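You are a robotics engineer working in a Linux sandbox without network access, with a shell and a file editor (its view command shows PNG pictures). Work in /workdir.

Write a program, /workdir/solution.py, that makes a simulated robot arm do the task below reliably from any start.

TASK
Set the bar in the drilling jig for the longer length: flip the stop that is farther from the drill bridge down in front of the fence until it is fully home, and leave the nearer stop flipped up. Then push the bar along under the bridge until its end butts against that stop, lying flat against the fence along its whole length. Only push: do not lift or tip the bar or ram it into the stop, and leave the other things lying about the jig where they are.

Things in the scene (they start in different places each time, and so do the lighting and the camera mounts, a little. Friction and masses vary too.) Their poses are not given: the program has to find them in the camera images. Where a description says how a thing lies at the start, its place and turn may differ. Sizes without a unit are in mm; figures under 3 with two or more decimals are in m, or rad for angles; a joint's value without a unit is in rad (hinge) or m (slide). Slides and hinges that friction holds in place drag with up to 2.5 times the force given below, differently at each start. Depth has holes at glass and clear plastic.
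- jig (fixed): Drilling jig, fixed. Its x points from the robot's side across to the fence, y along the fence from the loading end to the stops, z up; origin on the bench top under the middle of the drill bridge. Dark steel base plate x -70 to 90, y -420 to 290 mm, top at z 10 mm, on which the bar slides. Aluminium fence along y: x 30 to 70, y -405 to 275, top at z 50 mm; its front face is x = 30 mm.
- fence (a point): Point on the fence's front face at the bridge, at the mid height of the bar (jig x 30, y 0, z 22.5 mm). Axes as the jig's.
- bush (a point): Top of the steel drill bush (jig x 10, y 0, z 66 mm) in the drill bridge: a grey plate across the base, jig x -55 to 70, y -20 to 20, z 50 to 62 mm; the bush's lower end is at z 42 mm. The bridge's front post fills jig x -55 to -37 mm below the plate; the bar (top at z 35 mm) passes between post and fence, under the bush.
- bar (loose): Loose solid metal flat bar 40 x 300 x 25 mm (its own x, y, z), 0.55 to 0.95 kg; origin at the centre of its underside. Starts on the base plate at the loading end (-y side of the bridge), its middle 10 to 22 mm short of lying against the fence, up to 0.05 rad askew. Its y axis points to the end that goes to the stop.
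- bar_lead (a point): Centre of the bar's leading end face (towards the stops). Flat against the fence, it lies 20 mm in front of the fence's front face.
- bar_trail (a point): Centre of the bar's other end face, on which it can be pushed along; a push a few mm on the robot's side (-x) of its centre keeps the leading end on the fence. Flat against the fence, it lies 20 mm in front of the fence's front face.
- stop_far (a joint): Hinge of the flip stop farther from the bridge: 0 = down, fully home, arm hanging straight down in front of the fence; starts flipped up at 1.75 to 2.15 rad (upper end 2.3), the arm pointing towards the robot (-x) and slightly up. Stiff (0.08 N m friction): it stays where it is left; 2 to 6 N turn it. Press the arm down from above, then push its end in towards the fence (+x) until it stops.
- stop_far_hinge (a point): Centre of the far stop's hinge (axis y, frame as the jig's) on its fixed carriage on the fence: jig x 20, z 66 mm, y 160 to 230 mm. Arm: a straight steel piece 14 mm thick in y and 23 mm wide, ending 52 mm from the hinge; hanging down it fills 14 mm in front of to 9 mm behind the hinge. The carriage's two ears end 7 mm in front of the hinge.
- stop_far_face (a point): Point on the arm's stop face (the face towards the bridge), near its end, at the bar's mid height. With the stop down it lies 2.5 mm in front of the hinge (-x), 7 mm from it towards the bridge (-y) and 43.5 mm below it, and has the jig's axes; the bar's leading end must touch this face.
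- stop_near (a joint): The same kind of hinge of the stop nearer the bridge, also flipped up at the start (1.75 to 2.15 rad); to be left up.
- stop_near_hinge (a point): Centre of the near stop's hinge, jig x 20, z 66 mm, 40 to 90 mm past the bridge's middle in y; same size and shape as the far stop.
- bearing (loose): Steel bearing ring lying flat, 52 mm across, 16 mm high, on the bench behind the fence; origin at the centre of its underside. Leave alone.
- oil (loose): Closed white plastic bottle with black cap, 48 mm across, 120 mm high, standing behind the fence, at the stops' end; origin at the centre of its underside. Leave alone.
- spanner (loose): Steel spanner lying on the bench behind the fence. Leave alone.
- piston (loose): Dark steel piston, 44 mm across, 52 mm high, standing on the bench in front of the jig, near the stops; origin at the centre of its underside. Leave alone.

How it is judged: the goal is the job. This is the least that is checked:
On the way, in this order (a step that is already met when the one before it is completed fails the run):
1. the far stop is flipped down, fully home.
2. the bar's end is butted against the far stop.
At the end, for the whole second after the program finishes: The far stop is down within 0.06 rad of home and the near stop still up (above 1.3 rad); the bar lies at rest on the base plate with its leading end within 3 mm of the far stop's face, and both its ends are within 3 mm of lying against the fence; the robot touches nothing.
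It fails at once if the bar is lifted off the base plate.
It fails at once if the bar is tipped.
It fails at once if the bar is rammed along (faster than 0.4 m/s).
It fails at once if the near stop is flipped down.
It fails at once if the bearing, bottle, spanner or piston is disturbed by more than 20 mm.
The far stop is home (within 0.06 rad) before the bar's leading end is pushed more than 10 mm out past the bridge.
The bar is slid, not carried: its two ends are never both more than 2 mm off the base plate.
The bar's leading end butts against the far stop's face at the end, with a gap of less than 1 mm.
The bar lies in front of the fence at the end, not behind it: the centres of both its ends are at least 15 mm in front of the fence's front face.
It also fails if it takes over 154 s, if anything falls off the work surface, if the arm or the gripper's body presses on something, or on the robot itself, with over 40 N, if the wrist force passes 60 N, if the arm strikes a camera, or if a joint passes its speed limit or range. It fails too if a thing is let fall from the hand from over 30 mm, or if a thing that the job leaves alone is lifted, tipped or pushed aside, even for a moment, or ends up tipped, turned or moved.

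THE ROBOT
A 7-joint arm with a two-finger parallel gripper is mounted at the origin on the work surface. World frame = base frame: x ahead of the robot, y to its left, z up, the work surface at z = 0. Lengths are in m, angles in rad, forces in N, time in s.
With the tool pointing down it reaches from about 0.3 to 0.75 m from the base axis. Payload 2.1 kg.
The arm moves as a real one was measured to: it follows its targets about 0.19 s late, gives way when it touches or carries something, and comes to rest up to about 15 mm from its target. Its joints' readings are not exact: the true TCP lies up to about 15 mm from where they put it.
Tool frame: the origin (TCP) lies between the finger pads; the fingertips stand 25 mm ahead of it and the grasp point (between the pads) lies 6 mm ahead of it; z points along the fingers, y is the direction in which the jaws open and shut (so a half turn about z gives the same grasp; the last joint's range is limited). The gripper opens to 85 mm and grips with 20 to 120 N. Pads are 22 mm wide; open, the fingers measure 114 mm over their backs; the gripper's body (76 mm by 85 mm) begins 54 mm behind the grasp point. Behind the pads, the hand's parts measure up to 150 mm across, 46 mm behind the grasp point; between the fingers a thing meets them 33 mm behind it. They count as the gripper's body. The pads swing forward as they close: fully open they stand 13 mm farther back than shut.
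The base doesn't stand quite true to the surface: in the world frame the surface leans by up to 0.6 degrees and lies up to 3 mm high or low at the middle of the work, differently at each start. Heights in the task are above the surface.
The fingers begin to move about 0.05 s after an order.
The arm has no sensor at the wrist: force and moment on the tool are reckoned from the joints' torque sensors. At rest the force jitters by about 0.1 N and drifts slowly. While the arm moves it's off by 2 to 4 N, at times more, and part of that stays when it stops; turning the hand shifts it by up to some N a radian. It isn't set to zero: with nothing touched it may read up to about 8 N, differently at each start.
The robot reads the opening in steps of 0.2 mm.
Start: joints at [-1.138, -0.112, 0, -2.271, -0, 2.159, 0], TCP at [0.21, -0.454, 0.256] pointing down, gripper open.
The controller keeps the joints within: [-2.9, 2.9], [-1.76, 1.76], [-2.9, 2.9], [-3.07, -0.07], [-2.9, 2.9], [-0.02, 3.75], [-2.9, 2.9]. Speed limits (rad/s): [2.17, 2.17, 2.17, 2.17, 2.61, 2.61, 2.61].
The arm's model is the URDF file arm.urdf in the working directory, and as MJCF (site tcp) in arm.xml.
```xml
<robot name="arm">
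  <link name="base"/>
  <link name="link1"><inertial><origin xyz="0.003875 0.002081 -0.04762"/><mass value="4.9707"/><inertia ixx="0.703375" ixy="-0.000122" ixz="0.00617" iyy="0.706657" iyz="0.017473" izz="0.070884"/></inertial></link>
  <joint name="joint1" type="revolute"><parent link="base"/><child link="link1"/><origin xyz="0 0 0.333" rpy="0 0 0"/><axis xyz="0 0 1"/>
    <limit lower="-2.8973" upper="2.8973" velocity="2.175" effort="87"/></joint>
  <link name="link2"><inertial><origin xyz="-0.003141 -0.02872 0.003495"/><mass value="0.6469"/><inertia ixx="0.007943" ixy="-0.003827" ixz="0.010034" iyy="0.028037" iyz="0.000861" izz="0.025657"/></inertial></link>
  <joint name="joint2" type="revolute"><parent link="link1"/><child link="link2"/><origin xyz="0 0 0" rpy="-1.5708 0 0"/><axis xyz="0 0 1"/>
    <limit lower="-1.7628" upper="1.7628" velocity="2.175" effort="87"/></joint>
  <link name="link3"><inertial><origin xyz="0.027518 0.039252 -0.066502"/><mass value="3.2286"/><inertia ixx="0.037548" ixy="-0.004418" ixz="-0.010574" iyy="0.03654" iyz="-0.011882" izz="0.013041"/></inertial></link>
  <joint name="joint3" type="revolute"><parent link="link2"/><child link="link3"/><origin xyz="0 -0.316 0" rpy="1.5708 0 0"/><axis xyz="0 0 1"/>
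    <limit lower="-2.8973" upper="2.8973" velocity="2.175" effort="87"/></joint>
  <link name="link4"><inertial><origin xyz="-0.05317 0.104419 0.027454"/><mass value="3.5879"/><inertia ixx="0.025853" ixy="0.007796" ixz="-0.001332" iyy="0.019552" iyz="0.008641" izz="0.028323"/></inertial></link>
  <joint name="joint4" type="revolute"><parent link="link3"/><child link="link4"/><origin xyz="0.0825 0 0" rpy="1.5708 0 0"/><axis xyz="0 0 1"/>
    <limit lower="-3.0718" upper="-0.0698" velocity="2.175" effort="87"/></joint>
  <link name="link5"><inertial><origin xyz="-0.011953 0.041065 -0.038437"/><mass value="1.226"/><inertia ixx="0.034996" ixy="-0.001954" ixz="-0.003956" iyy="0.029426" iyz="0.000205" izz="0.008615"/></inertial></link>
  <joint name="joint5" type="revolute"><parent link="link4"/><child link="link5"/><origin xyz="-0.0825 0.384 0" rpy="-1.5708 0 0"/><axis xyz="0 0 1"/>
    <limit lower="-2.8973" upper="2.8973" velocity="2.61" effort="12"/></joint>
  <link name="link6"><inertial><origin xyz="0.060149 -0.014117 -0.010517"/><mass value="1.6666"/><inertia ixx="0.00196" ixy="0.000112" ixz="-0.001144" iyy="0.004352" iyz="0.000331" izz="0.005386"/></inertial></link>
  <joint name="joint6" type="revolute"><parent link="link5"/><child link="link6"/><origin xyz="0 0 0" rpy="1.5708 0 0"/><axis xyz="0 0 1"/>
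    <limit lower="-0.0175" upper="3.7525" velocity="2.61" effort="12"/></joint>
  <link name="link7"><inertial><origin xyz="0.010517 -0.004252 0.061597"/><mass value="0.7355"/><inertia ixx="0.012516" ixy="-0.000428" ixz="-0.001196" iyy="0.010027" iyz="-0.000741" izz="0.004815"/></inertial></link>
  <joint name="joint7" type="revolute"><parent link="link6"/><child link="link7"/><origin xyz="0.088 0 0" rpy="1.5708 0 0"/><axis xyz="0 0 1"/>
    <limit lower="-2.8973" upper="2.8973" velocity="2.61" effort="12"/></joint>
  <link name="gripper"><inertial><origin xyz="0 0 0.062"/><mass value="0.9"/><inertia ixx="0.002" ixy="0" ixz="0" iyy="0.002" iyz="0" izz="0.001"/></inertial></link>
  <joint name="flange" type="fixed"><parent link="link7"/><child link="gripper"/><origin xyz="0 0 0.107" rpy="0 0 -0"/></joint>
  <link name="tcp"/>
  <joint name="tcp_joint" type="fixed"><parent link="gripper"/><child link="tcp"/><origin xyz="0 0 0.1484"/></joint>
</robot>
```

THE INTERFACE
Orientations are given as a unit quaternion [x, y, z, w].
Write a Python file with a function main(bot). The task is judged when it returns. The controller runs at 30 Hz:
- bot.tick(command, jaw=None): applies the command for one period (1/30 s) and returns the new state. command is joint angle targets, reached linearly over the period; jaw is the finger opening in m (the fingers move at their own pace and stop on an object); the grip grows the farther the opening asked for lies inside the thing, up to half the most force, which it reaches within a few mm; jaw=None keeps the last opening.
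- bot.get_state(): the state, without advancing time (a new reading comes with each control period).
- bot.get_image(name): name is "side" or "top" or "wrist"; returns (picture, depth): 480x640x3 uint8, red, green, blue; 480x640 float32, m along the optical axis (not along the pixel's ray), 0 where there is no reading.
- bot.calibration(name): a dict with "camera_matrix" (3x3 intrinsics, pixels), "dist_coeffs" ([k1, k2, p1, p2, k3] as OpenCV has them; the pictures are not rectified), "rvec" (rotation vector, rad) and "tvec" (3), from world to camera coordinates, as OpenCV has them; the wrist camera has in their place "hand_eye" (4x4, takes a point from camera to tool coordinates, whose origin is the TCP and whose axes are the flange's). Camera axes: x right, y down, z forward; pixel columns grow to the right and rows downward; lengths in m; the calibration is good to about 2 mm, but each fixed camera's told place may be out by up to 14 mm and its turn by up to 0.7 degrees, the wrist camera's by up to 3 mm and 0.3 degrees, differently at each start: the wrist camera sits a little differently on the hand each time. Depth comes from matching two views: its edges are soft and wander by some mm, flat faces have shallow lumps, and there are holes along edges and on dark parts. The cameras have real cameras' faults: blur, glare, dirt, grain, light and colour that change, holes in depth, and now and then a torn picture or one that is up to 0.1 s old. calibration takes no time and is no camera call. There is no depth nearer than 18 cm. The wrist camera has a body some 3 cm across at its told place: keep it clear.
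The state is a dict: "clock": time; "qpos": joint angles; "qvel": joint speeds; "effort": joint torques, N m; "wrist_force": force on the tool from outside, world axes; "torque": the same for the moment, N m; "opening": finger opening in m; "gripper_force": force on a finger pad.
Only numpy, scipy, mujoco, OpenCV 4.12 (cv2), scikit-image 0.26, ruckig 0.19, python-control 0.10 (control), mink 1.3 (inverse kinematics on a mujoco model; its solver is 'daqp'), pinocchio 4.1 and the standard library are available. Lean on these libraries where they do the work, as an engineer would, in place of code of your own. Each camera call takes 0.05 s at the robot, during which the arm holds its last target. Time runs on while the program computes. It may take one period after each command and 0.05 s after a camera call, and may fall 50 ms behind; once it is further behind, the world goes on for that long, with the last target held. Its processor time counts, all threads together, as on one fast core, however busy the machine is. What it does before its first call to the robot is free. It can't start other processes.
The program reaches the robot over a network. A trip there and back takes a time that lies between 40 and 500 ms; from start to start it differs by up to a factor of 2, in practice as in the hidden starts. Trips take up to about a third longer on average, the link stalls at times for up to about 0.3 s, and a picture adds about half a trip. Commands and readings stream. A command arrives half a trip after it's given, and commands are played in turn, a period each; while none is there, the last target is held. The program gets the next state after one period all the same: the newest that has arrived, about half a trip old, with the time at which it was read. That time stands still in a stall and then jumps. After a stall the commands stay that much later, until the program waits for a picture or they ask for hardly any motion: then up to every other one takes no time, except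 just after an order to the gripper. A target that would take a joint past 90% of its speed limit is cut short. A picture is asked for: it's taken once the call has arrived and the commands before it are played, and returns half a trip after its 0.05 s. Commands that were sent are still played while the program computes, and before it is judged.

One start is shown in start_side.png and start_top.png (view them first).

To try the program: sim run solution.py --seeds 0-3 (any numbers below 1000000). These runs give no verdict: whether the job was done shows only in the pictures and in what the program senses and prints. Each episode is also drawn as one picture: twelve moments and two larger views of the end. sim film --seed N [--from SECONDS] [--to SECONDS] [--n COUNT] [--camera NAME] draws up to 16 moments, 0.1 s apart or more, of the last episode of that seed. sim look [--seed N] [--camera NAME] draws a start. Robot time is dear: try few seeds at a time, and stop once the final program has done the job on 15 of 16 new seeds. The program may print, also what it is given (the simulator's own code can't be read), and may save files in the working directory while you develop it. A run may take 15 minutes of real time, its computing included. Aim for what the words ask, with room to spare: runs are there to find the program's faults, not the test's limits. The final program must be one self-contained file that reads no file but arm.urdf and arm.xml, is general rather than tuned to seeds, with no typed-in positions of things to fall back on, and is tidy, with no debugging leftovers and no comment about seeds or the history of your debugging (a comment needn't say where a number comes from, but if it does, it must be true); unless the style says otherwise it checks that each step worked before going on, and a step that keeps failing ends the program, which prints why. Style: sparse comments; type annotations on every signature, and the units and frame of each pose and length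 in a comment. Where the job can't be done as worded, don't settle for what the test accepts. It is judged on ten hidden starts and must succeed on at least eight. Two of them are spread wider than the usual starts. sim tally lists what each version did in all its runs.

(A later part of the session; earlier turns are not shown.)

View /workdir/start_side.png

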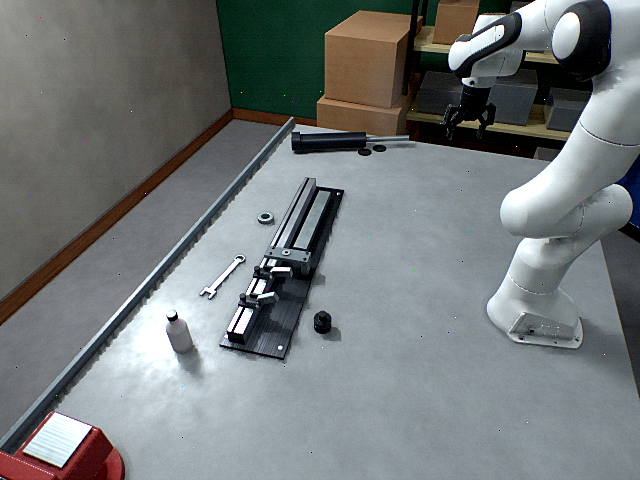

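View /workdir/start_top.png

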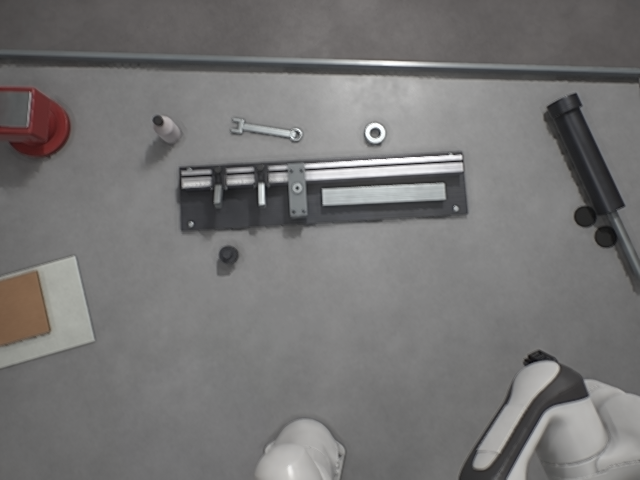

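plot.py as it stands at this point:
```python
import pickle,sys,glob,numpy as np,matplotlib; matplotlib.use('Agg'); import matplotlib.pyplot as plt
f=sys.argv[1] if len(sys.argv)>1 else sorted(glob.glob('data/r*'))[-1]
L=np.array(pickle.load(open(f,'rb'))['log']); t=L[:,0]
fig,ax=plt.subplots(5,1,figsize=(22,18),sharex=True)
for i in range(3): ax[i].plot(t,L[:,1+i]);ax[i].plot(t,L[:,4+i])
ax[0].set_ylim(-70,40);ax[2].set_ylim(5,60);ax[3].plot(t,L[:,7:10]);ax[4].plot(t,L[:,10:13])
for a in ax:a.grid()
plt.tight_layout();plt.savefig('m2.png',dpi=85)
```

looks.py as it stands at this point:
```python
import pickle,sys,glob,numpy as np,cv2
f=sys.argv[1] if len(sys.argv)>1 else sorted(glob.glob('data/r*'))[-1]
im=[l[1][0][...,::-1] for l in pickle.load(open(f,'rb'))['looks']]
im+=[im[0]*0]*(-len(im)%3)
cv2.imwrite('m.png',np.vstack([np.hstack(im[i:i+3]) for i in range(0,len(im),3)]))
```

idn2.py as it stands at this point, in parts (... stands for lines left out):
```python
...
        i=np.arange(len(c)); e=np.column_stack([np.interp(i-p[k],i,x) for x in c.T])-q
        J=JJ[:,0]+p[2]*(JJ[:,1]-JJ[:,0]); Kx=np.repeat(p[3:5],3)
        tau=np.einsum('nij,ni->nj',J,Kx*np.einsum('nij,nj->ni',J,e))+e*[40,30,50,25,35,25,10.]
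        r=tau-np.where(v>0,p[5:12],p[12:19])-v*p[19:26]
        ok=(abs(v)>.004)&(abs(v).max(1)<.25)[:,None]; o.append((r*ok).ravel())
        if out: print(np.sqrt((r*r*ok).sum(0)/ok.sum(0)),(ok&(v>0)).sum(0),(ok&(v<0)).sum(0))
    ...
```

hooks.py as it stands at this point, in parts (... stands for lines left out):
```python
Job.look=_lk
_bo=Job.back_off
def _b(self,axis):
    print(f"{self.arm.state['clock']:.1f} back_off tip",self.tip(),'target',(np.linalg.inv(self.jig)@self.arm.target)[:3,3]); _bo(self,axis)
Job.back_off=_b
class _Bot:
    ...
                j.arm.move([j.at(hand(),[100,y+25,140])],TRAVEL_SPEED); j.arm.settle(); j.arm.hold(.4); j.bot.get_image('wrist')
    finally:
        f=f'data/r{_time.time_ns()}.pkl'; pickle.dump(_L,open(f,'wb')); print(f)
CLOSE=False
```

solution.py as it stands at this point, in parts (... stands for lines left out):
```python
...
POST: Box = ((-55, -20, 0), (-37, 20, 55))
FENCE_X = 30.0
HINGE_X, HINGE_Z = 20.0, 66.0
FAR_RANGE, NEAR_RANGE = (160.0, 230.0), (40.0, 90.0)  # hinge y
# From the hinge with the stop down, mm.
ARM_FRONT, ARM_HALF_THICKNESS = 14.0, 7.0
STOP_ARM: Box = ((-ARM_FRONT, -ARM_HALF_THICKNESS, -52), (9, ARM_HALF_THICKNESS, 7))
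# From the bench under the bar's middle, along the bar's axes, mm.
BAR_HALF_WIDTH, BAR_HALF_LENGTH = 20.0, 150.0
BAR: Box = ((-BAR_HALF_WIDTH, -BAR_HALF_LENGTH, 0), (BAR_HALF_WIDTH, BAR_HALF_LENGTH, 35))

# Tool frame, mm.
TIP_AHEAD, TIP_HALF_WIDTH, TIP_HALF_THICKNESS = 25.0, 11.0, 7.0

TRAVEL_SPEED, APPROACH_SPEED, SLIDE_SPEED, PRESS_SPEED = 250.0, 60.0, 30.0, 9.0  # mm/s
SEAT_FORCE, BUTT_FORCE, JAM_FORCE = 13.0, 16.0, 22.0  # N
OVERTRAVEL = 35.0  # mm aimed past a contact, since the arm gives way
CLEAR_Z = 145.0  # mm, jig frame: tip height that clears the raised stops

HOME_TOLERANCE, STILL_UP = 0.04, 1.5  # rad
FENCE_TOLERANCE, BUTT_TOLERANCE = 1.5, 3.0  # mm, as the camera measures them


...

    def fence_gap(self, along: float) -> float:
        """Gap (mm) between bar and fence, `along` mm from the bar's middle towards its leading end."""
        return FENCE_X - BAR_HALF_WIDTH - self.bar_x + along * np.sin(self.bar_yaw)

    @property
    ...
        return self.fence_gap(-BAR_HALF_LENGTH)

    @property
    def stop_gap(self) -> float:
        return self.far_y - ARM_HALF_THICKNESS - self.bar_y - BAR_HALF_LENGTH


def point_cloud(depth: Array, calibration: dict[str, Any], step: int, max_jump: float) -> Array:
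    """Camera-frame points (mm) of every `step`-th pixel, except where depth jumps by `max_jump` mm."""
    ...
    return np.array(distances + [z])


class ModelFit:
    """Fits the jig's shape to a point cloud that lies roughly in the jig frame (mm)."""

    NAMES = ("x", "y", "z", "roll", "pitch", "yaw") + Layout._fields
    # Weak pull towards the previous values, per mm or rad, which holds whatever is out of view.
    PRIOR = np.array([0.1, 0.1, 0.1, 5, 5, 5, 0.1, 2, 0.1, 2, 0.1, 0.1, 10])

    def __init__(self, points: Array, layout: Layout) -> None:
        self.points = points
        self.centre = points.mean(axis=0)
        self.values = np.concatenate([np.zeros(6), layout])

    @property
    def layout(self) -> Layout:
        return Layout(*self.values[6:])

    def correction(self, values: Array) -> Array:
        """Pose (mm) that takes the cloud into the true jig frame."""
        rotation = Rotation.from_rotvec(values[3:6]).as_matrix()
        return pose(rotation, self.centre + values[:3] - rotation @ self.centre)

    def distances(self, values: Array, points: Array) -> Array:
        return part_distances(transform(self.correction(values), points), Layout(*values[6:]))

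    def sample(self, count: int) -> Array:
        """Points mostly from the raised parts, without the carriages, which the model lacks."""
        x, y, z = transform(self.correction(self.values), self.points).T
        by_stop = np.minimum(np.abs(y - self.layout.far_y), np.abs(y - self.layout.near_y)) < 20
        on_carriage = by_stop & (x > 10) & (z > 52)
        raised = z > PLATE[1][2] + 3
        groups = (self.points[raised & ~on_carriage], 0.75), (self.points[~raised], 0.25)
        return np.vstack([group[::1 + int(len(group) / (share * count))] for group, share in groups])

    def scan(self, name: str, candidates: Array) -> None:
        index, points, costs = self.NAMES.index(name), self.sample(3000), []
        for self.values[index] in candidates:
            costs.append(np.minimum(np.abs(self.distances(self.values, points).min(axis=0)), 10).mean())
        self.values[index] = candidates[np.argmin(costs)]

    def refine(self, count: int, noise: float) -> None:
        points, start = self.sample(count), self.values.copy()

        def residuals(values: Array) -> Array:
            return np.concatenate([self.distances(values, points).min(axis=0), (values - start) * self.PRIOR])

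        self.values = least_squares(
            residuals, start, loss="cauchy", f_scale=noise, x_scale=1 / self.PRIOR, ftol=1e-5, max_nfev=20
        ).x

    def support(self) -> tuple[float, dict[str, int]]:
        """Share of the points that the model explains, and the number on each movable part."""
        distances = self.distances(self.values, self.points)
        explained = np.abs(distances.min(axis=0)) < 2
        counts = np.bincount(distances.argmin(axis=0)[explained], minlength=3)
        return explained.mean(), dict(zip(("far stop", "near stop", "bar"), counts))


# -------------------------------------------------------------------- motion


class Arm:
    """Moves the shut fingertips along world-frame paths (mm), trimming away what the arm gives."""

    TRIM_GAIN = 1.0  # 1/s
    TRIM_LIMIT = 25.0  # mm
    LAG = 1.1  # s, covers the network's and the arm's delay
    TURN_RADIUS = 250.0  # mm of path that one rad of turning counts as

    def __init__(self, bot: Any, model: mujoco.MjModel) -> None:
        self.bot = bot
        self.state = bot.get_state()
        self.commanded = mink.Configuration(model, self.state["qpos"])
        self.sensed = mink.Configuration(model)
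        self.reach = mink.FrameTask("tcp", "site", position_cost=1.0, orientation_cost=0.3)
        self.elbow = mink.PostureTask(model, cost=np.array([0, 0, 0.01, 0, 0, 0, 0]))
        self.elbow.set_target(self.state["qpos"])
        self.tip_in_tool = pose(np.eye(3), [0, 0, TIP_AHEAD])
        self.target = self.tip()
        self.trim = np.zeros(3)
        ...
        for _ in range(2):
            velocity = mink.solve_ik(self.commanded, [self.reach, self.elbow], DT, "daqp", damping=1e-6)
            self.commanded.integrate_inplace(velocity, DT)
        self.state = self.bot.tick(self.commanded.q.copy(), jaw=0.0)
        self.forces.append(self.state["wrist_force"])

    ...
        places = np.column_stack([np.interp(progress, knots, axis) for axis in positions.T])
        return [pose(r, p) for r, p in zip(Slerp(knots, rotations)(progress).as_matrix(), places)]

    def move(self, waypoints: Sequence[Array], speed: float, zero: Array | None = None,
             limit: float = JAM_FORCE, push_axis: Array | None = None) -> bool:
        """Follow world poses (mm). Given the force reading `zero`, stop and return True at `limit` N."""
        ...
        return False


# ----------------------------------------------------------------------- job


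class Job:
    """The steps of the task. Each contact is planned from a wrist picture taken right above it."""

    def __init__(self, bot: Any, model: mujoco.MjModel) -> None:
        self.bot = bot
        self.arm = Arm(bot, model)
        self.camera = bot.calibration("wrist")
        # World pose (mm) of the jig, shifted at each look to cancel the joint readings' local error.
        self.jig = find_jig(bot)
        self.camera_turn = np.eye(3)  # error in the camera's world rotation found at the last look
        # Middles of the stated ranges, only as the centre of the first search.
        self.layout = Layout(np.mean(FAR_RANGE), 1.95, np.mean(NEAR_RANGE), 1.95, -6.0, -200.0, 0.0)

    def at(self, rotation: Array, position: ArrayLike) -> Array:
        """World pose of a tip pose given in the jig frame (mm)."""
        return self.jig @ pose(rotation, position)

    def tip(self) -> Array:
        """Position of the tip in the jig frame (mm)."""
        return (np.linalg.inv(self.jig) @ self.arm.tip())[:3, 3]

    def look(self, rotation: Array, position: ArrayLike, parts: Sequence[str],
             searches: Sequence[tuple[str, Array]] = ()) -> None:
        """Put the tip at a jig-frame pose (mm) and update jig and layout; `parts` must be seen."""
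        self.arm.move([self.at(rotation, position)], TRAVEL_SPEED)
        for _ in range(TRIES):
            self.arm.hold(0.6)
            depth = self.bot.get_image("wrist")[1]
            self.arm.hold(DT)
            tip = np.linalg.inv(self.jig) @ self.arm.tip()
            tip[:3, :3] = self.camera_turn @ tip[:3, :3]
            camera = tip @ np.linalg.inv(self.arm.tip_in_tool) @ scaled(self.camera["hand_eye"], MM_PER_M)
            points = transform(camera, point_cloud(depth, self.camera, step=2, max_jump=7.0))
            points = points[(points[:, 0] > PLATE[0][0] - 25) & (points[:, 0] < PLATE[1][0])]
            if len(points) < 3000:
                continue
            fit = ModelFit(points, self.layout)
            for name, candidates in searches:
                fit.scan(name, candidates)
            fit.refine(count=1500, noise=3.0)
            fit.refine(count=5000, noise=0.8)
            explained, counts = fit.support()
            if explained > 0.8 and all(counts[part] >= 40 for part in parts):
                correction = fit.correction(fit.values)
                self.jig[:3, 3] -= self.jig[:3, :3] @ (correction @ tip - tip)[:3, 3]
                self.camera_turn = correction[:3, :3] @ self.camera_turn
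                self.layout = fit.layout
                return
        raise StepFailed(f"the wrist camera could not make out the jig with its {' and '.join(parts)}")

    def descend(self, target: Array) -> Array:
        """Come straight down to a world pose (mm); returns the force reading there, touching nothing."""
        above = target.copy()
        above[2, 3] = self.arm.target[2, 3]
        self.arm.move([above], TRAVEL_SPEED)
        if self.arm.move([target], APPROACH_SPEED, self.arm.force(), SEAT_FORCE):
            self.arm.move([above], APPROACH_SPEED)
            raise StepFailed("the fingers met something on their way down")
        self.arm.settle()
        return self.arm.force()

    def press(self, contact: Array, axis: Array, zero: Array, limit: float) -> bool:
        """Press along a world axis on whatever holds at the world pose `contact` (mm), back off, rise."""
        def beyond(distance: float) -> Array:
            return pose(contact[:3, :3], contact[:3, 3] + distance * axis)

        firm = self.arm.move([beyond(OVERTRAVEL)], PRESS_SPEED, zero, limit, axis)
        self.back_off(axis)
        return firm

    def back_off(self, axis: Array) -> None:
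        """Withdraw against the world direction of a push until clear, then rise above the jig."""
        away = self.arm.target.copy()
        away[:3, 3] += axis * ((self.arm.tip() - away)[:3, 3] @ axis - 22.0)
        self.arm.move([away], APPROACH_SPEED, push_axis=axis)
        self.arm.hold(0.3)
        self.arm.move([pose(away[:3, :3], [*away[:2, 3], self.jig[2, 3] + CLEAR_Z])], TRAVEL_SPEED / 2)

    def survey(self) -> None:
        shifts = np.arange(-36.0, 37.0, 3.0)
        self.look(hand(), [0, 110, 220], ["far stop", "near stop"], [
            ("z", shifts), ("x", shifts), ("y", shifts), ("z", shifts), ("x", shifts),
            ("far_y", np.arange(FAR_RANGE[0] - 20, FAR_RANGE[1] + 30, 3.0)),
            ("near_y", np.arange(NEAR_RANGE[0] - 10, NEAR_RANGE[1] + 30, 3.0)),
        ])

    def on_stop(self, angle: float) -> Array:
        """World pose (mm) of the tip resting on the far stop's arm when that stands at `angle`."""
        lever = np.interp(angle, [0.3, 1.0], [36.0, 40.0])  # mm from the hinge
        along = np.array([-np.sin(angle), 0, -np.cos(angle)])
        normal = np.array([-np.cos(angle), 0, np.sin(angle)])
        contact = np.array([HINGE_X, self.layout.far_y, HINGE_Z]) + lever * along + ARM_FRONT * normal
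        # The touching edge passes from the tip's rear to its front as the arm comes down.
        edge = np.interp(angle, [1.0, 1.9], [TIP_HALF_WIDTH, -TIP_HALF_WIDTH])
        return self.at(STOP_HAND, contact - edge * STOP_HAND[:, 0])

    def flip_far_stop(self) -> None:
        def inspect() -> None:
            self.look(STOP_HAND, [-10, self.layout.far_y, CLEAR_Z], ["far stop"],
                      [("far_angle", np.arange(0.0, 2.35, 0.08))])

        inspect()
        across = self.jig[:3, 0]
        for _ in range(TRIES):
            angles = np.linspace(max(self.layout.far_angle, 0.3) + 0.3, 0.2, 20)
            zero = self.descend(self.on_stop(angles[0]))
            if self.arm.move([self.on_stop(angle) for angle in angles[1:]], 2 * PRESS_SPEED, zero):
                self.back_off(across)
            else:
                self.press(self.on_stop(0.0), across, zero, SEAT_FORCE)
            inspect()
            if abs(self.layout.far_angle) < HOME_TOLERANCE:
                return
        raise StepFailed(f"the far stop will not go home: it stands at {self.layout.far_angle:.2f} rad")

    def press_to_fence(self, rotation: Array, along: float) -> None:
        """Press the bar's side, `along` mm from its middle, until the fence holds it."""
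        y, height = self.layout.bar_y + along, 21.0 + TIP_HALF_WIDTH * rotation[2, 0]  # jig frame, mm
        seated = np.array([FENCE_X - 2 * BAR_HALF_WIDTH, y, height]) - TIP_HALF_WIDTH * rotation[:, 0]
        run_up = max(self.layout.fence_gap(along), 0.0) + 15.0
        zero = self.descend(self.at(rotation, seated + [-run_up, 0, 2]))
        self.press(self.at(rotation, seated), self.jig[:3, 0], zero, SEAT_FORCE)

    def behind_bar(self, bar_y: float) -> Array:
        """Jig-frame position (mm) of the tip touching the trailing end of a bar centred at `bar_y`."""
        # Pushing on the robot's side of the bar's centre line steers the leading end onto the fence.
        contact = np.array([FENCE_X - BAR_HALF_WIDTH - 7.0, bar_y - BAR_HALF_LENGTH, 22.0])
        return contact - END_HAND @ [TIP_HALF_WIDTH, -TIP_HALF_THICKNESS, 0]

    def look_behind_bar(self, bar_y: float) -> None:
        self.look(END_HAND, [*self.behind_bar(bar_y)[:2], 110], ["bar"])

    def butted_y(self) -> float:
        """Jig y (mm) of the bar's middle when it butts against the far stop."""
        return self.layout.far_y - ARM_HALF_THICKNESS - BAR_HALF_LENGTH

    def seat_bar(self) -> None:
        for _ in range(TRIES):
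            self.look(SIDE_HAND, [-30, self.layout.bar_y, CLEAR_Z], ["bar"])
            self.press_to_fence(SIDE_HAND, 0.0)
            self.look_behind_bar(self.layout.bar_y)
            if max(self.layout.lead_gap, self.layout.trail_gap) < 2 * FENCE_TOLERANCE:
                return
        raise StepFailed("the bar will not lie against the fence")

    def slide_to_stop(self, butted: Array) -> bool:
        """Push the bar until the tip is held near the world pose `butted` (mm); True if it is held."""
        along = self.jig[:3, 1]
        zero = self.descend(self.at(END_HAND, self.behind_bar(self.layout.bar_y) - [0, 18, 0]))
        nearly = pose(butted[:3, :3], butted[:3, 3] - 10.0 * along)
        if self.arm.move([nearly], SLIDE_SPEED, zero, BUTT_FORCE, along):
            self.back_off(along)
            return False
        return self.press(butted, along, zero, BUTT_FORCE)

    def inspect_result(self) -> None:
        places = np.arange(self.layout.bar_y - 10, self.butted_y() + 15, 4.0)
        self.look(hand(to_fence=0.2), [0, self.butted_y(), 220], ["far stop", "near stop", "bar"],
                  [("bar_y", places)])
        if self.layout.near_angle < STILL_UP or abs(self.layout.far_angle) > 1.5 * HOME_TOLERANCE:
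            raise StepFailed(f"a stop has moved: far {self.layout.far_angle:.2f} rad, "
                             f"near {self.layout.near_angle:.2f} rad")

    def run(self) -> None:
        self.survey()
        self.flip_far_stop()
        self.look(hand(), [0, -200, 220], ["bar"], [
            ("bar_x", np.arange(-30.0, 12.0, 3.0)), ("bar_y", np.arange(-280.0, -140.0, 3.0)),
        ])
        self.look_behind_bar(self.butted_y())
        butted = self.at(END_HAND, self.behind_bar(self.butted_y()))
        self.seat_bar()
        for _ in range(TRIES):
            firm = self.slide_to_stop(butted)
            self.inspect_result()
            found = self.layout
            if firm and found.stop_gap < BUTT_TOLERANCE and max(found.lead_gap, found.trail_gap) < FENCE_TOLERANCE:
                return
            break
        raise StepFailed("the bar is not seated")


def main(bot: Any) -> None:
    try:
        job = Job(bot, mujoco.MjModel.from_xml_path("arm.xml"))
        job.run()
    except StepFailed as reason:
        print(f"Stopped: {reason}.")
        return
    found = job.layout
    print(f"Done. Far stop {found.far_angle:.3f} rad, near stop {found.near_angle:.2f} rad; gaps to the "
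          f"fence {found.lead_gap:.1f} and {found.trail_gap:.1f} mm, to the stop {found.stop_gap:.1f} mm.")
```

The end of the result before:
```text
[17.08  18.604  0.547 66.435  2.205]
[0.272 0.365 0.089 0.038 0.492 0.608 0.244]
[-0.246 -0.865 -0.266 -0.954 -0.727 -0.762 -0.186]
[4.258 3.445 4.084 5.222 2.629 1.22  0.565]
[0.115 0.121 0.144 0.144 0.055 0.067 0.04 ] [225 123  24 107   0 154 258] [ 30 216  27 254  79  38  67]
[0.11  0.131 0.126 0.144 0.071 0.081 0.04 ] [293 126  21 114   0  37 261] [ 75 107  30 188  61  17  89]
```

```bash
cd /workdir; sed -i 's|r=tau-np.where(v>0,p\[5:12\],p\[12:19\])-v\*p\[19:26\]|r=(tau-np.where(v>0,p[5:12],p[12:19])-v*p[19:26])/(p[5:12]-p[12:19])|; s/p\[19:26\]\*.3/p[19:26]*1/; s/f_scale=.05/f_scale=.02/' idn2.py; python idn2.py
```

```text
[ 18.384  19.886  -0.001 365.548  12.413]
[   0.826    0.776    0.63     0.022 6387.855    0.566    0.36 ]
[-1.25  -1.265 -0.909 -1.486 -0.79  -0.983 -0.293]
[-0.002  3.19  -0.003  3.374  0.    -0.325  0.302]
[0.153 0.107 0.242 0.061 0.    0.073 0.051] [225 123  24 107   0 154 258] [ 30 216  27 254  79  38  67]
[0.193 0.081 0.241 0.057 0.    0.096 0.058] [293 126  21 114   0  37 261] [ 75 107  30 188  61  17  89]
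```

```bash
cd /workdir; cat > edit.py <<'E'
s=open('solution.py').read()
def rep(a,b):
    global s
    assert s.count(a)==1,a
    s=s.replace(a,b)
def between(a,b,new):
    global s
    i=s.index(a); j=s.index(b,i); s=s[:i]+new+s[j:]
rep('''TRIES = 3
''','''TRIES = 3
TIME_LIMIT = 154.0  # s
''')
rep('''FAR_RANGE, NEAR_RANGE = (160.0, 230.0), (40.0, 90.0)  # hinge y
''','''FAR_RANGE, NEAR_RANGE = (160.0, 230.0), (40.0, 90.0)  # hinge y
STOP_RANGE = (0.0, 2.3)  # rad
''')
rep('''BAR_HALF_LENGTH, 35))
''','''BAR_HALF_LENGTH, 35))
# Jig frame, mm: the bar's middle x against the fence, and its middle y at the loading end.
SEATED_X = FENCE_X - BAR_HALF_WIDTH
LOADING_RANGE = (PLATE[0][1] + BAR_HALF_LENGTH, BRIDGE[0][1] - BAR_HALF_LENGTH)
''')
rep("return FENCE_X - BAR_HALF_WIDTH - self.bar_x","return SEATED_X - self.bar_x")
between('TRAVEL_SPEED, APP','CLEAR_Z =','''TRAVEL_SPEED, APPROACH_SPEED, SLIDE_SPEED, PRESS_SPEED = 250.0, 60.0, 30.0, 12.0  # mm/s
PRESS_FORCE, JAM_FORCE = 12.0, 20.0  # N
OVERTRAVEL = 45.0  # mm aimed past a contact, since the arm gives way
''')
between('class ModelFit','# ------------------------------------------------------------------','''class ModelFit:
    """Fits the jig's shape, and the named movable parts, to points roughly in the jig frame (mm)."""

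    NAMES = ("x", "y", "z", "roll", "pitch", "yaw") + Layout._fields
    PARTS = {"far stop": [6, 7], "near stop": [8, 9], "bar": [10, 11, 12]}  # indices into NAMES
    # Weak pull towards the previous values, per mm or rad, which holds whatever the view leaves open.
    PRIOR = np.array([0.1, 0.1, 0.1, 5, 5, 5, 0.1, 2, 0.1, 2, 0.1, 0.1, 10])

    def __init__(self, points: Array, layout: Layout, parts: Sequence[str]) -> None:
        self.points, self.parts = points, parts
        self.centre = points.mean(axis=0)
        self.values = np.concatenate([np.zeros(6), layout])

    @property
    def layout(self) -> Layout:
        return Layout(*self.values[6:])

    def correction(self, values: Array) -> Array:
        """Pose (mm) that takes the points into the true jig frame."""
        rotation = Rotation.from_rotvec(values[3:6]).as_matrix()
        return pose(rotation, self.centre + values[:3] - rotation @ self.centre)

    def distances(self, values: Array, points: Array) -> Array:
        return part_distances(transform(self.correction(values), points), Layout(*values[6:]))

    def sample(self, count: int) -> Array:
        """Points mostly from the raised parts, without the carriages, which the model lacks."""
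        x, y, z = transform(self.correction(self.values), self.points).T
        by_stop = np.minimum(np.abs(y - self.layout.far_y), np.abs(y - self.layout.near_y)) < 20
        on_carriage = by_stop & (x > 10) & (z > 52)
        raised = z > PLATE[1][2] + 3
        groups = (self.points[raised & ~on_carriage], 0.75), (self.points[~raised], 0.25)
        return np.vstack([group[::1 + int(len(group) / (share * count))] for group, share in groups])

    def scan(self, name: str, candidates: Array) -> None:
        """Set one value to the candidate that fits best."""
        index, points = self.NAMES.index(name), self.sample(3000)
        trials = np.tile(self.values, (len(candidates), 1))
        trials[:, index] = candidates
        costs = [np.minimum(np.abs(self.distances(trial, points).min(axis=0)), 10).mean() for trial in trials]
        self.values = trials[np.argmin(costs)]

    def refine(self, parts: Sequence[str], count: int, noise: float) -> None:
        """Robust least squares over the jig's pose and the given parts; `noise` in mm."""
        free = np.concatenate([np.arange(6), *(self.PARTS[part] for part in parts)])
        points, start, values = self.sample(count), self.values[free], self.values.copy()

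        def residuals(guess: Array) -> Array:
            values[free] = guess
            return np.concatenate([self.distances(values, points).min(axis=0), (guess - start) * self.PRIOR[free]])

        self.values[free] = least_squares(
            residuals, start, loss="cauchy", f_scale=noise, x_scale=1 / self.PRIOR[free], ftol=1e-5, max_nfev=20
        ).x

    def support(self) -> tuple[float, dict[str, int]]:
        """Share of the points that the model explains, and the number on each movable part."""
        distances = self.distances(self.values, self.points)
        explained = np.abs(distances.min(axis=0)) < 2
        counts = np.bincount(distances.argmin(axis=0)[explained], minlength=len(self.PARTS))
        return explained.mean(), dict(zip(self.PARTS, counts))

    def solve(self, searches: Sequence[tuple[str, Array]]) -> bool:
        """Scan the given values in turn, then refine; True if the model explains the picture."""
        for name, candidates in searches:
            self.scan(name, candidates)
        self.refine([], count=1500, noise=3.0)
        self.refine(self.parts, count=2500, noise=2.0)
        self.refine(self.parts, count=5000, noise=0.8)
        explained, counts = self.support()
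        return explained > 0.85 and all(counts[part] >= 40 for part in self.parts)


''')
between('class Arm:','    def __init__(self, bot: Any, model','''class FrictionFeed:
    """Offsets the joint targets so that the arm's soft springs carry its joints' friction."""

    # Spring and friction values that match the arm's logged tracking errors.
    JOINT_STIFFNESS = np.diag([40.0, 30, 50, 25, 35, 25, 10])  # N m/rad
    FLANGE_STIFFNESS = np.diag([400.0, 400, 400, 15, 15, 15])  # N/m, N m/rad
    FORWARD = np.array([0.6, 0.75, 0.4, 0.0, 0.7, 0.57, 0.37])  # N m
    BACKWARD = np.array([-0.6, -1.25, -0.4, -1.45, -0.75, -0.95, -0.3])  # N m
    SHARE = 0.85  # less than all of it, so that the joints do not hunt
    REVERSAL = 0.002  # rad of travel over which the torque changes sides

    def __init__(self, joints: Array) -> None:
        self.joints = joints.copy()
        self.side = np.zeros(7)  # -1 backward to 1 forward
        self.offset = np.zeros(7)

    def targets(self, wanted: mink.Configuration) -> Array:
        self.side = np.clip(self.side + 2 * (wanted.q - self.joints) / self.REVERSAL, -1, 1)
        self.joints = wanted.q.copy()
        torque = (self.FORWARD + self.BACKWARD + self.SHARE * self.side * (self.FORWARD - self.BACKWARD)) / 2
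        jacobian = wanted.get_frame_jacobian("gripper", "body")
        stiffness = self.JOINT_STIFFNESS + jacobian.T @ self.FLANGE_STIFFNESS @ jacobian
        self.offset += 0.4 * (np.linalg.solve(stiffness, torque) - self.offset)
        return self.joints + self.offset


class Arm:
    """Moves the shut fingertips along world-frame paths (mm), trimming away what the arm gives."""

    TRIM_GAIN = 0.7  # 1/s
    TRIM_LIMIT = 20.0  # mm
    HELD_FORCE = 7.0  # N above which friction holds the tip, so that the trim would only wind up
    LAG = 1.1  # s, covers the network's and the arm's delay
    TURN_RADIUS = 250.0  # mm of path that one rad of turning counts as

''')
rep('''        self.tip_in_tool = pose''','''        self.friction = FrictionFeed(self.state["qpos"])
        self.tip_in_tool = pose''')
rep("self.bot.tick(self.commanded.q.copy(), jaw=0.0)","self.bot.tick(self.friction.targets(self.commanded), jaw=0.0)")
between('    def move(self','# ------------------------------------------------------------------','''    def move(self, waypoints: Sequence[Array], speed: float, trim: bool = True) -> None:
        """Follow world poses (mm) without watching the force."""
        for target in self.path(waypoints, speed):
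            self.step(target)
            if trim:
                self.adjust_trim()

    def push(self, waypoints: Sequence[Array], speed: float, zero: Array, limit: float,
             axis: Array | None = None) -> bool:
        """Follow world poses (mm); stop and return True once the force, along `axis` if given, is
        `limit` N from the reading `zero`."""
        for target in self.path(waypoints, speed):
            self.step(target)
            load = zero - self.force()
            size = np.linalg.norm(load)
            if (size if axis is None else load @ axis) > limit or size > limit + 10:
                return True
            if size < self.HELD_FORCE:
                self.adjust_trim(axis)
        return False


''')
between('class Job:','def main','''class Job:
    """The steps of the task. Each contact is planned from a wrist picture taken right above it."""

    def __init__(self, bot: Any, model: mujoco.MjModel) -> None:
        self.bot = bot
        self.arm = Arm(bot, model)
        self.camera = bot.calibration("wrist")
        # World pose (mm) of the jig, shifted at each look to cancel the joint readings' local error.
        self.jig = find_jig(bot)
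        self.camera_turn = np.eye(3)  # error in the camera's rotation, as found at the last look
        # Where the searches start from; every value is measured before it is acted on.
        self.layout = Layout(np.mean(FAR_RANGE), 2.0, np.mean(NEAR_RANGE), 2.0, 0.0, np.mean(LOADING_RANGE), 0.0)

    def at(self, rotation: Array, position: ArrayLike) -> Array:
        """World pose of a tip pose given in the jig frame (mm)."""
        return self.jig @ pose(rotation, position)

    def look(self, rotation: Array, position: ArrayLike, parts: Sequence[str],
             searches: Sequence[tuple[str, Array]] = ()) -> None:
        """Put the tip at a jig-frame pose (mm), then measure the jig and the named parts."""
        self.arm.move([self.at(rotation, position)], TRAVEL_SPEED, trim=False)
        for _ in range(TRIES):
            self.arm.hold(0.6)
            depth = self.bot.get_image("wrist")[1]
            self.arm.hold(DT)
            tip = np.linalg.inv(self.jig) @ self.arm.tip()
            tip[:3, :3] = self.camera_turn @ tip[:3, :3]
            camera = tip @ np.linalg.inv(self.arm.tip_in_tool) @ scaled(self.camera["hand_eye"], MM_PER_M)
            points = transform(camera, point_cloud(depth, self.camera, step=2, max_jump=7.0))
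            points = points[(points[:, 0] > PLATE[0][0] - 25) & (points[:, 0] < PLATE[1][0])]
            if len(points) < 3000:
                continue
            fit = ModelFit(points, self.layout, parts)
            if fit.solve(searches):
                correction = fit.correction(fit.values)
                self.jig[:3, 3] -= self.jig[:3, :3] @ (correction @ tip - tip)[:3, 3]
                self.camera_turn = correction[:3, :3] @ self.camera_turn
                self.layout = fit.layout
                return
        raise StepFailed(f"the wrist camera could not make out the jig with its {' and '.join(parts)}")

    def descend(self, target: Array) -> Array:
        """Come straight down to a world pose (mm); returns the force reading there, touching nothing."""
        above = target.copy()
        above[2, 3] = self.arm.target[2, 3]
        self.arm.move([above], TRAVEL_SPEED)
        if self.arm.push([target], APPROACH_SPEED, self.arm.force(), PRESS_FORCE):
            self.arm.move([above], APPROACH_SPEED, trim=False)
            raise StepFailed("the fingers met something on their way down")
        self.arm.settle()
        return self.arm.force()

    def press(self, contact: Array, axis: Array, zero: Array) -> bool:
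        """Press along a world axis past the world pose `contact` (mm) and leave; True if held firmly."""
        firm = self.arm.push([contact, shifted(contact, OVERTRAVEL * axis)], PRESS_SPEED, zero, PRESS_FORCE, axis)
        self.back_off(axis)
        return firm

    def back_off(self, axis: Array) -> None:
        """Withdraw against the world direction of a push until clear, then rise above the jig."""
        lead = (self.arm.target - self.arm.tip())[:3, 3] @ axis
        away = shifted(self.arm.target, -(lead + 20.0) * axis)
        self.arm.move([away], APPROACH_SPEED, trim=False)
        self.arm.hold(0.3)
        self.arm.move([shifted(away, [0, 0, self.jig[2, 3] + CLEAR_Z - away[2, 3]])], TRAVEL_SPEED, trim=False)

    def find_stops(self) -> None:
        self.look(hand(), [0, 110, 220], ["far stop", "near stop"], [
            *((name, span(-36, 36, 3)) for name in "zxyzx"),
            ("far_y", span(FAR_RANGE[0] - 20, FAR_RANGE[1] + 30, 3)),
            ("near_y", span(NEAR_RANGE[0] - 10, NEAR_RANGE[1] + 30, 3)),
        ])

    def on_stop(self, angle: float) -> Array:
        """World pose (mm) of the tip resting on the far stop's arm when that stands at `angle`."""
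        lever = np.interp(angle, [0.3, 1.0], [35.0, 40.0])  # mm from the hinge
        along = np.array([-np.sin(angle), 0, -np.cos(angle)])
        normal = np.array([-np.cos(angle), 0, np.sin(angle)])
        contact = np.array([HINGE_X, self.layout.far_y, HINGE_Z]) + lever * along + ARM_FRONT * normal
        # The touching edge passes from the tip's rear to its front as the arm comes down.
        edge = np.interp(angle, [1.0, 1.9], [TIP_HALF_WIDTH, -TIP_HALF_WIDTH])
        return self.at(STOP_HAND, contact - edge * STOP_HAND[:, 0])

    def look_at_far_stop(self) -> None:
        self.look(STOP_HAND, [-10, self.layout.far_y, CLEAR_Z], ["far stop"],
                  [("y", span(-15, 15, 2)), ("far_angle", span(*STOP_RANGE, 0.08))])

    def flip_far_stop(self) -> None:
        self.look_at_far_stop()
        across = self.jig[:3, 0]
        for _ in range(TRIES):
            angles = np.linspace(max(self.layout.far_angle, 0.3) + 0.3, 0.2, 20)
            zero = self.descend(self.on_stop(angles[0]))
            if self.arm.push([self.on_stop(angle) for angle in angles[1:]], 1.5 * PRESS_SPEED, zero, JAM_FORCE):
                self.back_off(across)
            else:
                self.press(self.on_stop(0.0), across, zero)
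            self.look_at_far_stop()
            if abs(self.layout.far_angle) < HOME_TOLERANCE:
                return
        raise StepFailed(f"the far stop will not go home: it stands at {self.layout.far_angle:.2f} rad")

    def find_bar(self) -> None:
        self.look(hand(), [0, np.mean(LOADING_RANGE) + 50, 220], ["bar"], [
            *((name, span(-24, 24, 3)) for name in "zxy"),
            ("bar_x", span(SEATED_X - 40, SEATED_X, 3)),
            ("bar_y", span(LOADING_RANGE[0] - 10, LOADING_RANGE[1] + 30, 3)),
        ])

    def press_to_fence(self, rotation: Array, along: float) -> None:
        """Press the bar's side, `along` mm from its middle, until the fence holds it."""
        self.look(rotation, [-30, self.layout.bar_y + along, CLEAR_Z], [])
        front_edge = TIP_HALF_WIDTH * rotation[:, 0]
        seated = np.array([SEATED_X - BAR_HALF_WIDTH - front_edge[0], self.layout.bar_y + along, 23.0])
        run_up = max(self.layout.fence_gap(along), 0.0) + 14.0
        zero = self.descend(self.at(rotation, seated - [run_up, 0, 0]))
        self.press(self.at(rotation, seated), self.jig[:3, 0], zero)

    def behind_bar(self, bar_y: float, off_centre: float) -> Array:
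        """Jig-frame position (mm) of the tip when its leading corner touches the trailing end of a bar
        centred at `bar_y`, `off_centre` mm on the robot's side."""
        contact = np.array([SEATED_X - off_centre, bar_y - BAR_HALF_LENGTH, 23.0])
        return contact - END_HAND @ [TIP_HALF_WIDTH, -TIP_HALF_THICKNESS, 0]

    def look_behind_bar(self, bar_y: float, searches: Sequence[tuple[str, Array]] = ()) -> None:
        self.look(END_HAND, [*self.behind_bar(bar_y, 0.0)[:2], 115], ["bar"], searches)

    def seat_bar(self) -> None:
        for _ in range(TRIES):
            self.press_to_fence(SIDE_HAND, 0.0)
            self.layout = self.layout._replace(bar_yaw=0.0)
            self.look_behind_bar(self.layout.bar_y, [("bar_x", span(SEATED_X - 30, SEATED_X, 2))])
            if max(self.layout.lead_gap, self.layout.trail_gap) < 2 * FENCE_TOLERANCE:
                return
        raise StepFailed("the bar will not lie against the fence")

    def plan_butt(self) -> Array:
        """World pose (mm) of the tip once the bar butts against the stop."""
        self.look_behind_bar(self.layout.butted_y)
        return self.at(END_HAND, self.behind_bar(self.layout.butted_y, END_OFF_CENTRE))

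    def slide_to_stop(self, butted: Array) -> bool:
        """Push the bar until the tip is held near the world pose `butted` (mm); True if it is held."""
        across, along = self.jig[:3, 0], self.jig[:3, 1]
        start = self.at(END_HAND, self.behind_bar(self.layout.bar_y, START_OFF_CENTRE))
        zero = self.descend(shifted(start, -20.0 * along))
        if self.layout.stop_gap > 20.0:
            if self.arm.push([shifted(butted, -10.0 * along)], SLIDE_SPEED, zero, JAM_FORCE, along):
                self.back_off(along)
                return False
        return self.press(butted, along, zero)

    def inspect(self) -> None:
        self.look(hand(to_fence=0.2), [0, self.layout.butted_y + 45, 220], ["far stop", "near stop", "bar"], [
            ("bar_y", span(self.layout.bar_y - 10, self.layout.butted_y + 20, 5)),
            ("y", span(-21, 21, 2)),
            ("bar_y", span(self.layout.bar_y - 10, self.layout.butted_y + 4, 3)),
        ])
        if self.layout.near_angle < STILL_UP or abs(self.layout.far_angle) > 1.5 * HOME_TOLERANCE:
            raise StepFailed(f"a stop has moved: {self.layout}")

    def butt_bar(self, butted: Array) -> None:
        """Slide the bar to the stop, at the world tip pose `butted` (mm), and put right what is off."""
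        while True:
            firm = self.slide_to_stop(butted)
            self.inspect()
            ends = ((STOP_HAND, BAR_HALF_LENGTH - 30.0), (SIDE_HAND, 14.0 - BAR_HALF_LENGTH))
            gaps = self.layout.lead_gap, self.layout.trail_gap
            loose = [end for end, gap in zip(ends, gaps) if gap > FENCE_TOLERANCE]
            arrived = self.layout.stop_gap < BUTT_TOLERANCE
            if firm and arrived and not loose:
                return
            if self.arm.state["clock"] + 28.0 + 17.0 * len(loose) > TIME_LIMIT:  # s for a slide and each press
                raise StepFailed(f"no time is left to seat the bar: {self.layout}")
            # Only at the stop are both ends clear of the bridge and the near stop.
            for rotation, along in loose if arrived else ():
                self.press_to_fence(rotation, along)
            butted = self.plan_butt()
            if not arrived:
                self.look_behind_bar(self.layout.bar_y)

    def run(self) -> None:
        self.find_stops()
        self.flip_far_stop()
        self.find_bar()
        butted = self.plan_butt()
        self.seat_bar()
        self.butt_bar(butted)


''')
rep('''    @property
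    def stop_gap(self) -> float:
        return self.far_y - ARM_HALF_THICKNESS - self.bar_y - BAR_HALF_LENGTH
''','''    @property
    def butted_y(self) -> float:
        """The bar's middle y when it butts against the far stop."""
        return self.far_y - ARM_HALF_THICKNESS - BAR_HALF_LENGTH

    @property
    def stop_gap(self) -> float:
        return self.butted_y - self.bar_y

    def __str__(self) -> str:
        return (f"far stop at {self.far_angle:.2f} rad, near stop at {self.near_angle:.2f} rad, bar's ends "
                f"{self.lead_gap:.1f} and {self.trail_gap:.1f} mm from the fence, {self.stop_gap:.1f} mm from the stop")
''')
rep('''def hand(''','''def shifted(matrix: Array, shift: ArrayLike) -> Array:
    return pose(matrix[:3, :3], matrix[:3, 3] + shift)


def span(low: float, high: float, step: float) -> Array:
    return np.arange(low, high + step / 2, step)


def hand(''')
rep('''
HOME_TOLERANCE,''','''# Pushing on the robot's side of the bar's centre line steers its leading end onto the fence, and
# creeping towards the fence on the way keeps the trailing end there.
START_OFF_CENTRE, END_OFF_CENTRE = 11.0, 2.0  # mm

HOME_TOLERANCE,''')
between('    found = job.layout\n    print','ZZZ' if 0 else 'print(f"Done','    ')
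s=s[:s.index('print(f"Done')]+'print(f"Done: {job.layout}.")\n'
rep('''        across, along = self.jig[:3, 0], self.jig[:3, 1]
''','''        along = self.jig[:3, 1]
''')
open('solution.py','w').write(s)
E
python edit.py; sed -i 's/,self.tip(),/,(np.linalg.inv(self.jig)@self.arm.tip())[:3,3],/; s/^CLOSE=False/CLOSE=True/' hooks.py; cat solution.py hooks.py > dev.py; sim run dev.py --seeds 2; python plot.py; python looks.py
```

View /workdir/m2.png

```text
seed 2: ran (87.64 s, 0.78 s of it while the program computed)
  peaks (forces smoothed over 0.04 s; joint_speed as a share of its limit): {'wrist_N': 17.83, 'joint_speed': 0.47}
  printed:
    coarse 0.862 [514.    46.     9.98] -0.1
       fit 0.925 [585, 417, 1191] [-3.19  4.17  4.82] [-0.47  1.5  -0.3 ]
    5.9 look far 204.3 2.007 near 75.5 1.92 bar_y -220.0 gaps lead 10.00 trail 10.00 stop 267.28
       fit 0.954 [695, 1051, 0] [ 2.43 -4.94 -1.13] [-0.4  -0.49 -0.53]
    8.8 look far 206.0 2.013 near 75.5 1.92 bar_y -220.0 gaps lead 10.00 trail 10.00 stop 269.02
    21.0 back_off tip [ -3.06 205.46  24.1 ] target [ 29.01 205.3   26.78]
       fit 0.953 [454, 1004, 0] [ 0.05 -0.06 -0.05] [-0.02  0.01 -0.  ]
    26.1 look far 206.2 -0.003 near 75.5 1.92 bar_y -220.0 gaps lead 10.00 trail 10.00 stop 269.18
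       fit 0.982 [0, 0, 5297] [ 0.03 12.97  3.07] [1.04 0.25 0.48]
    29.9 look far 206.2 -0.003 near 75.5 1.92 bar_y -216.6 gaps lead 19.74 trail 13.31 stop 265.76
       fit 0.978 [0, 0, 9251] [-1.17 -0.21  0.88] [ 0.11  0.02 -0.03]
    32.8 look far 206.2 -0.003 near 75.5 1.92 bar_y -214.9 gaps lead 19.53 trail 14.21 stop 264.11
       fit 0.996 [0, 0, 9649] [ 1.56  0.22 -1.08] [ 0.04 -0.11 -0.1 ]
    35.7 look far 206.2 -0.003 near 75.5 1.92 bar_y -214.9 gaps lead 19.53 trail 14.21 stop 264.11
    45.0 back_off tip [ -19.4  -214.38   23.79] target [   7.42 -214.93   23.  ]
       fit 0.994 [0, 0, 4596] [3.75 5.67 2.65] [ 0.48 -0.4   0.14]
    50.8 look far 206.2 -0.003 near 75.5 1.92 bar_y -212.3 gaps lead -0.37 trail 0.13 stop 261.51
    68.1 back_off tip [   3.36 -104.45   23.77] target [  3.4  -70.48  22.97]
       fit 0.94 [308, 458, 4777] [ -7.1  -12.84  -4.94] [-1.29  0.69 -0.14]
    74.3 look far 206.8 -0.002 near 77.5 1.92 bar_y 51.1 gaps lead -0.21 trail -0.13 stop -1.32
    Done: far stop at -0.00 rad, near stop at 1.92 rad, bar's ends -0.2 and -0.1 mm from the fence, -1.3 mm from the stop.
    data/r1799216171595519838.pkl
seed 2 drawn, picture: /workdir/pics/film_6_2.png
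1 run
```

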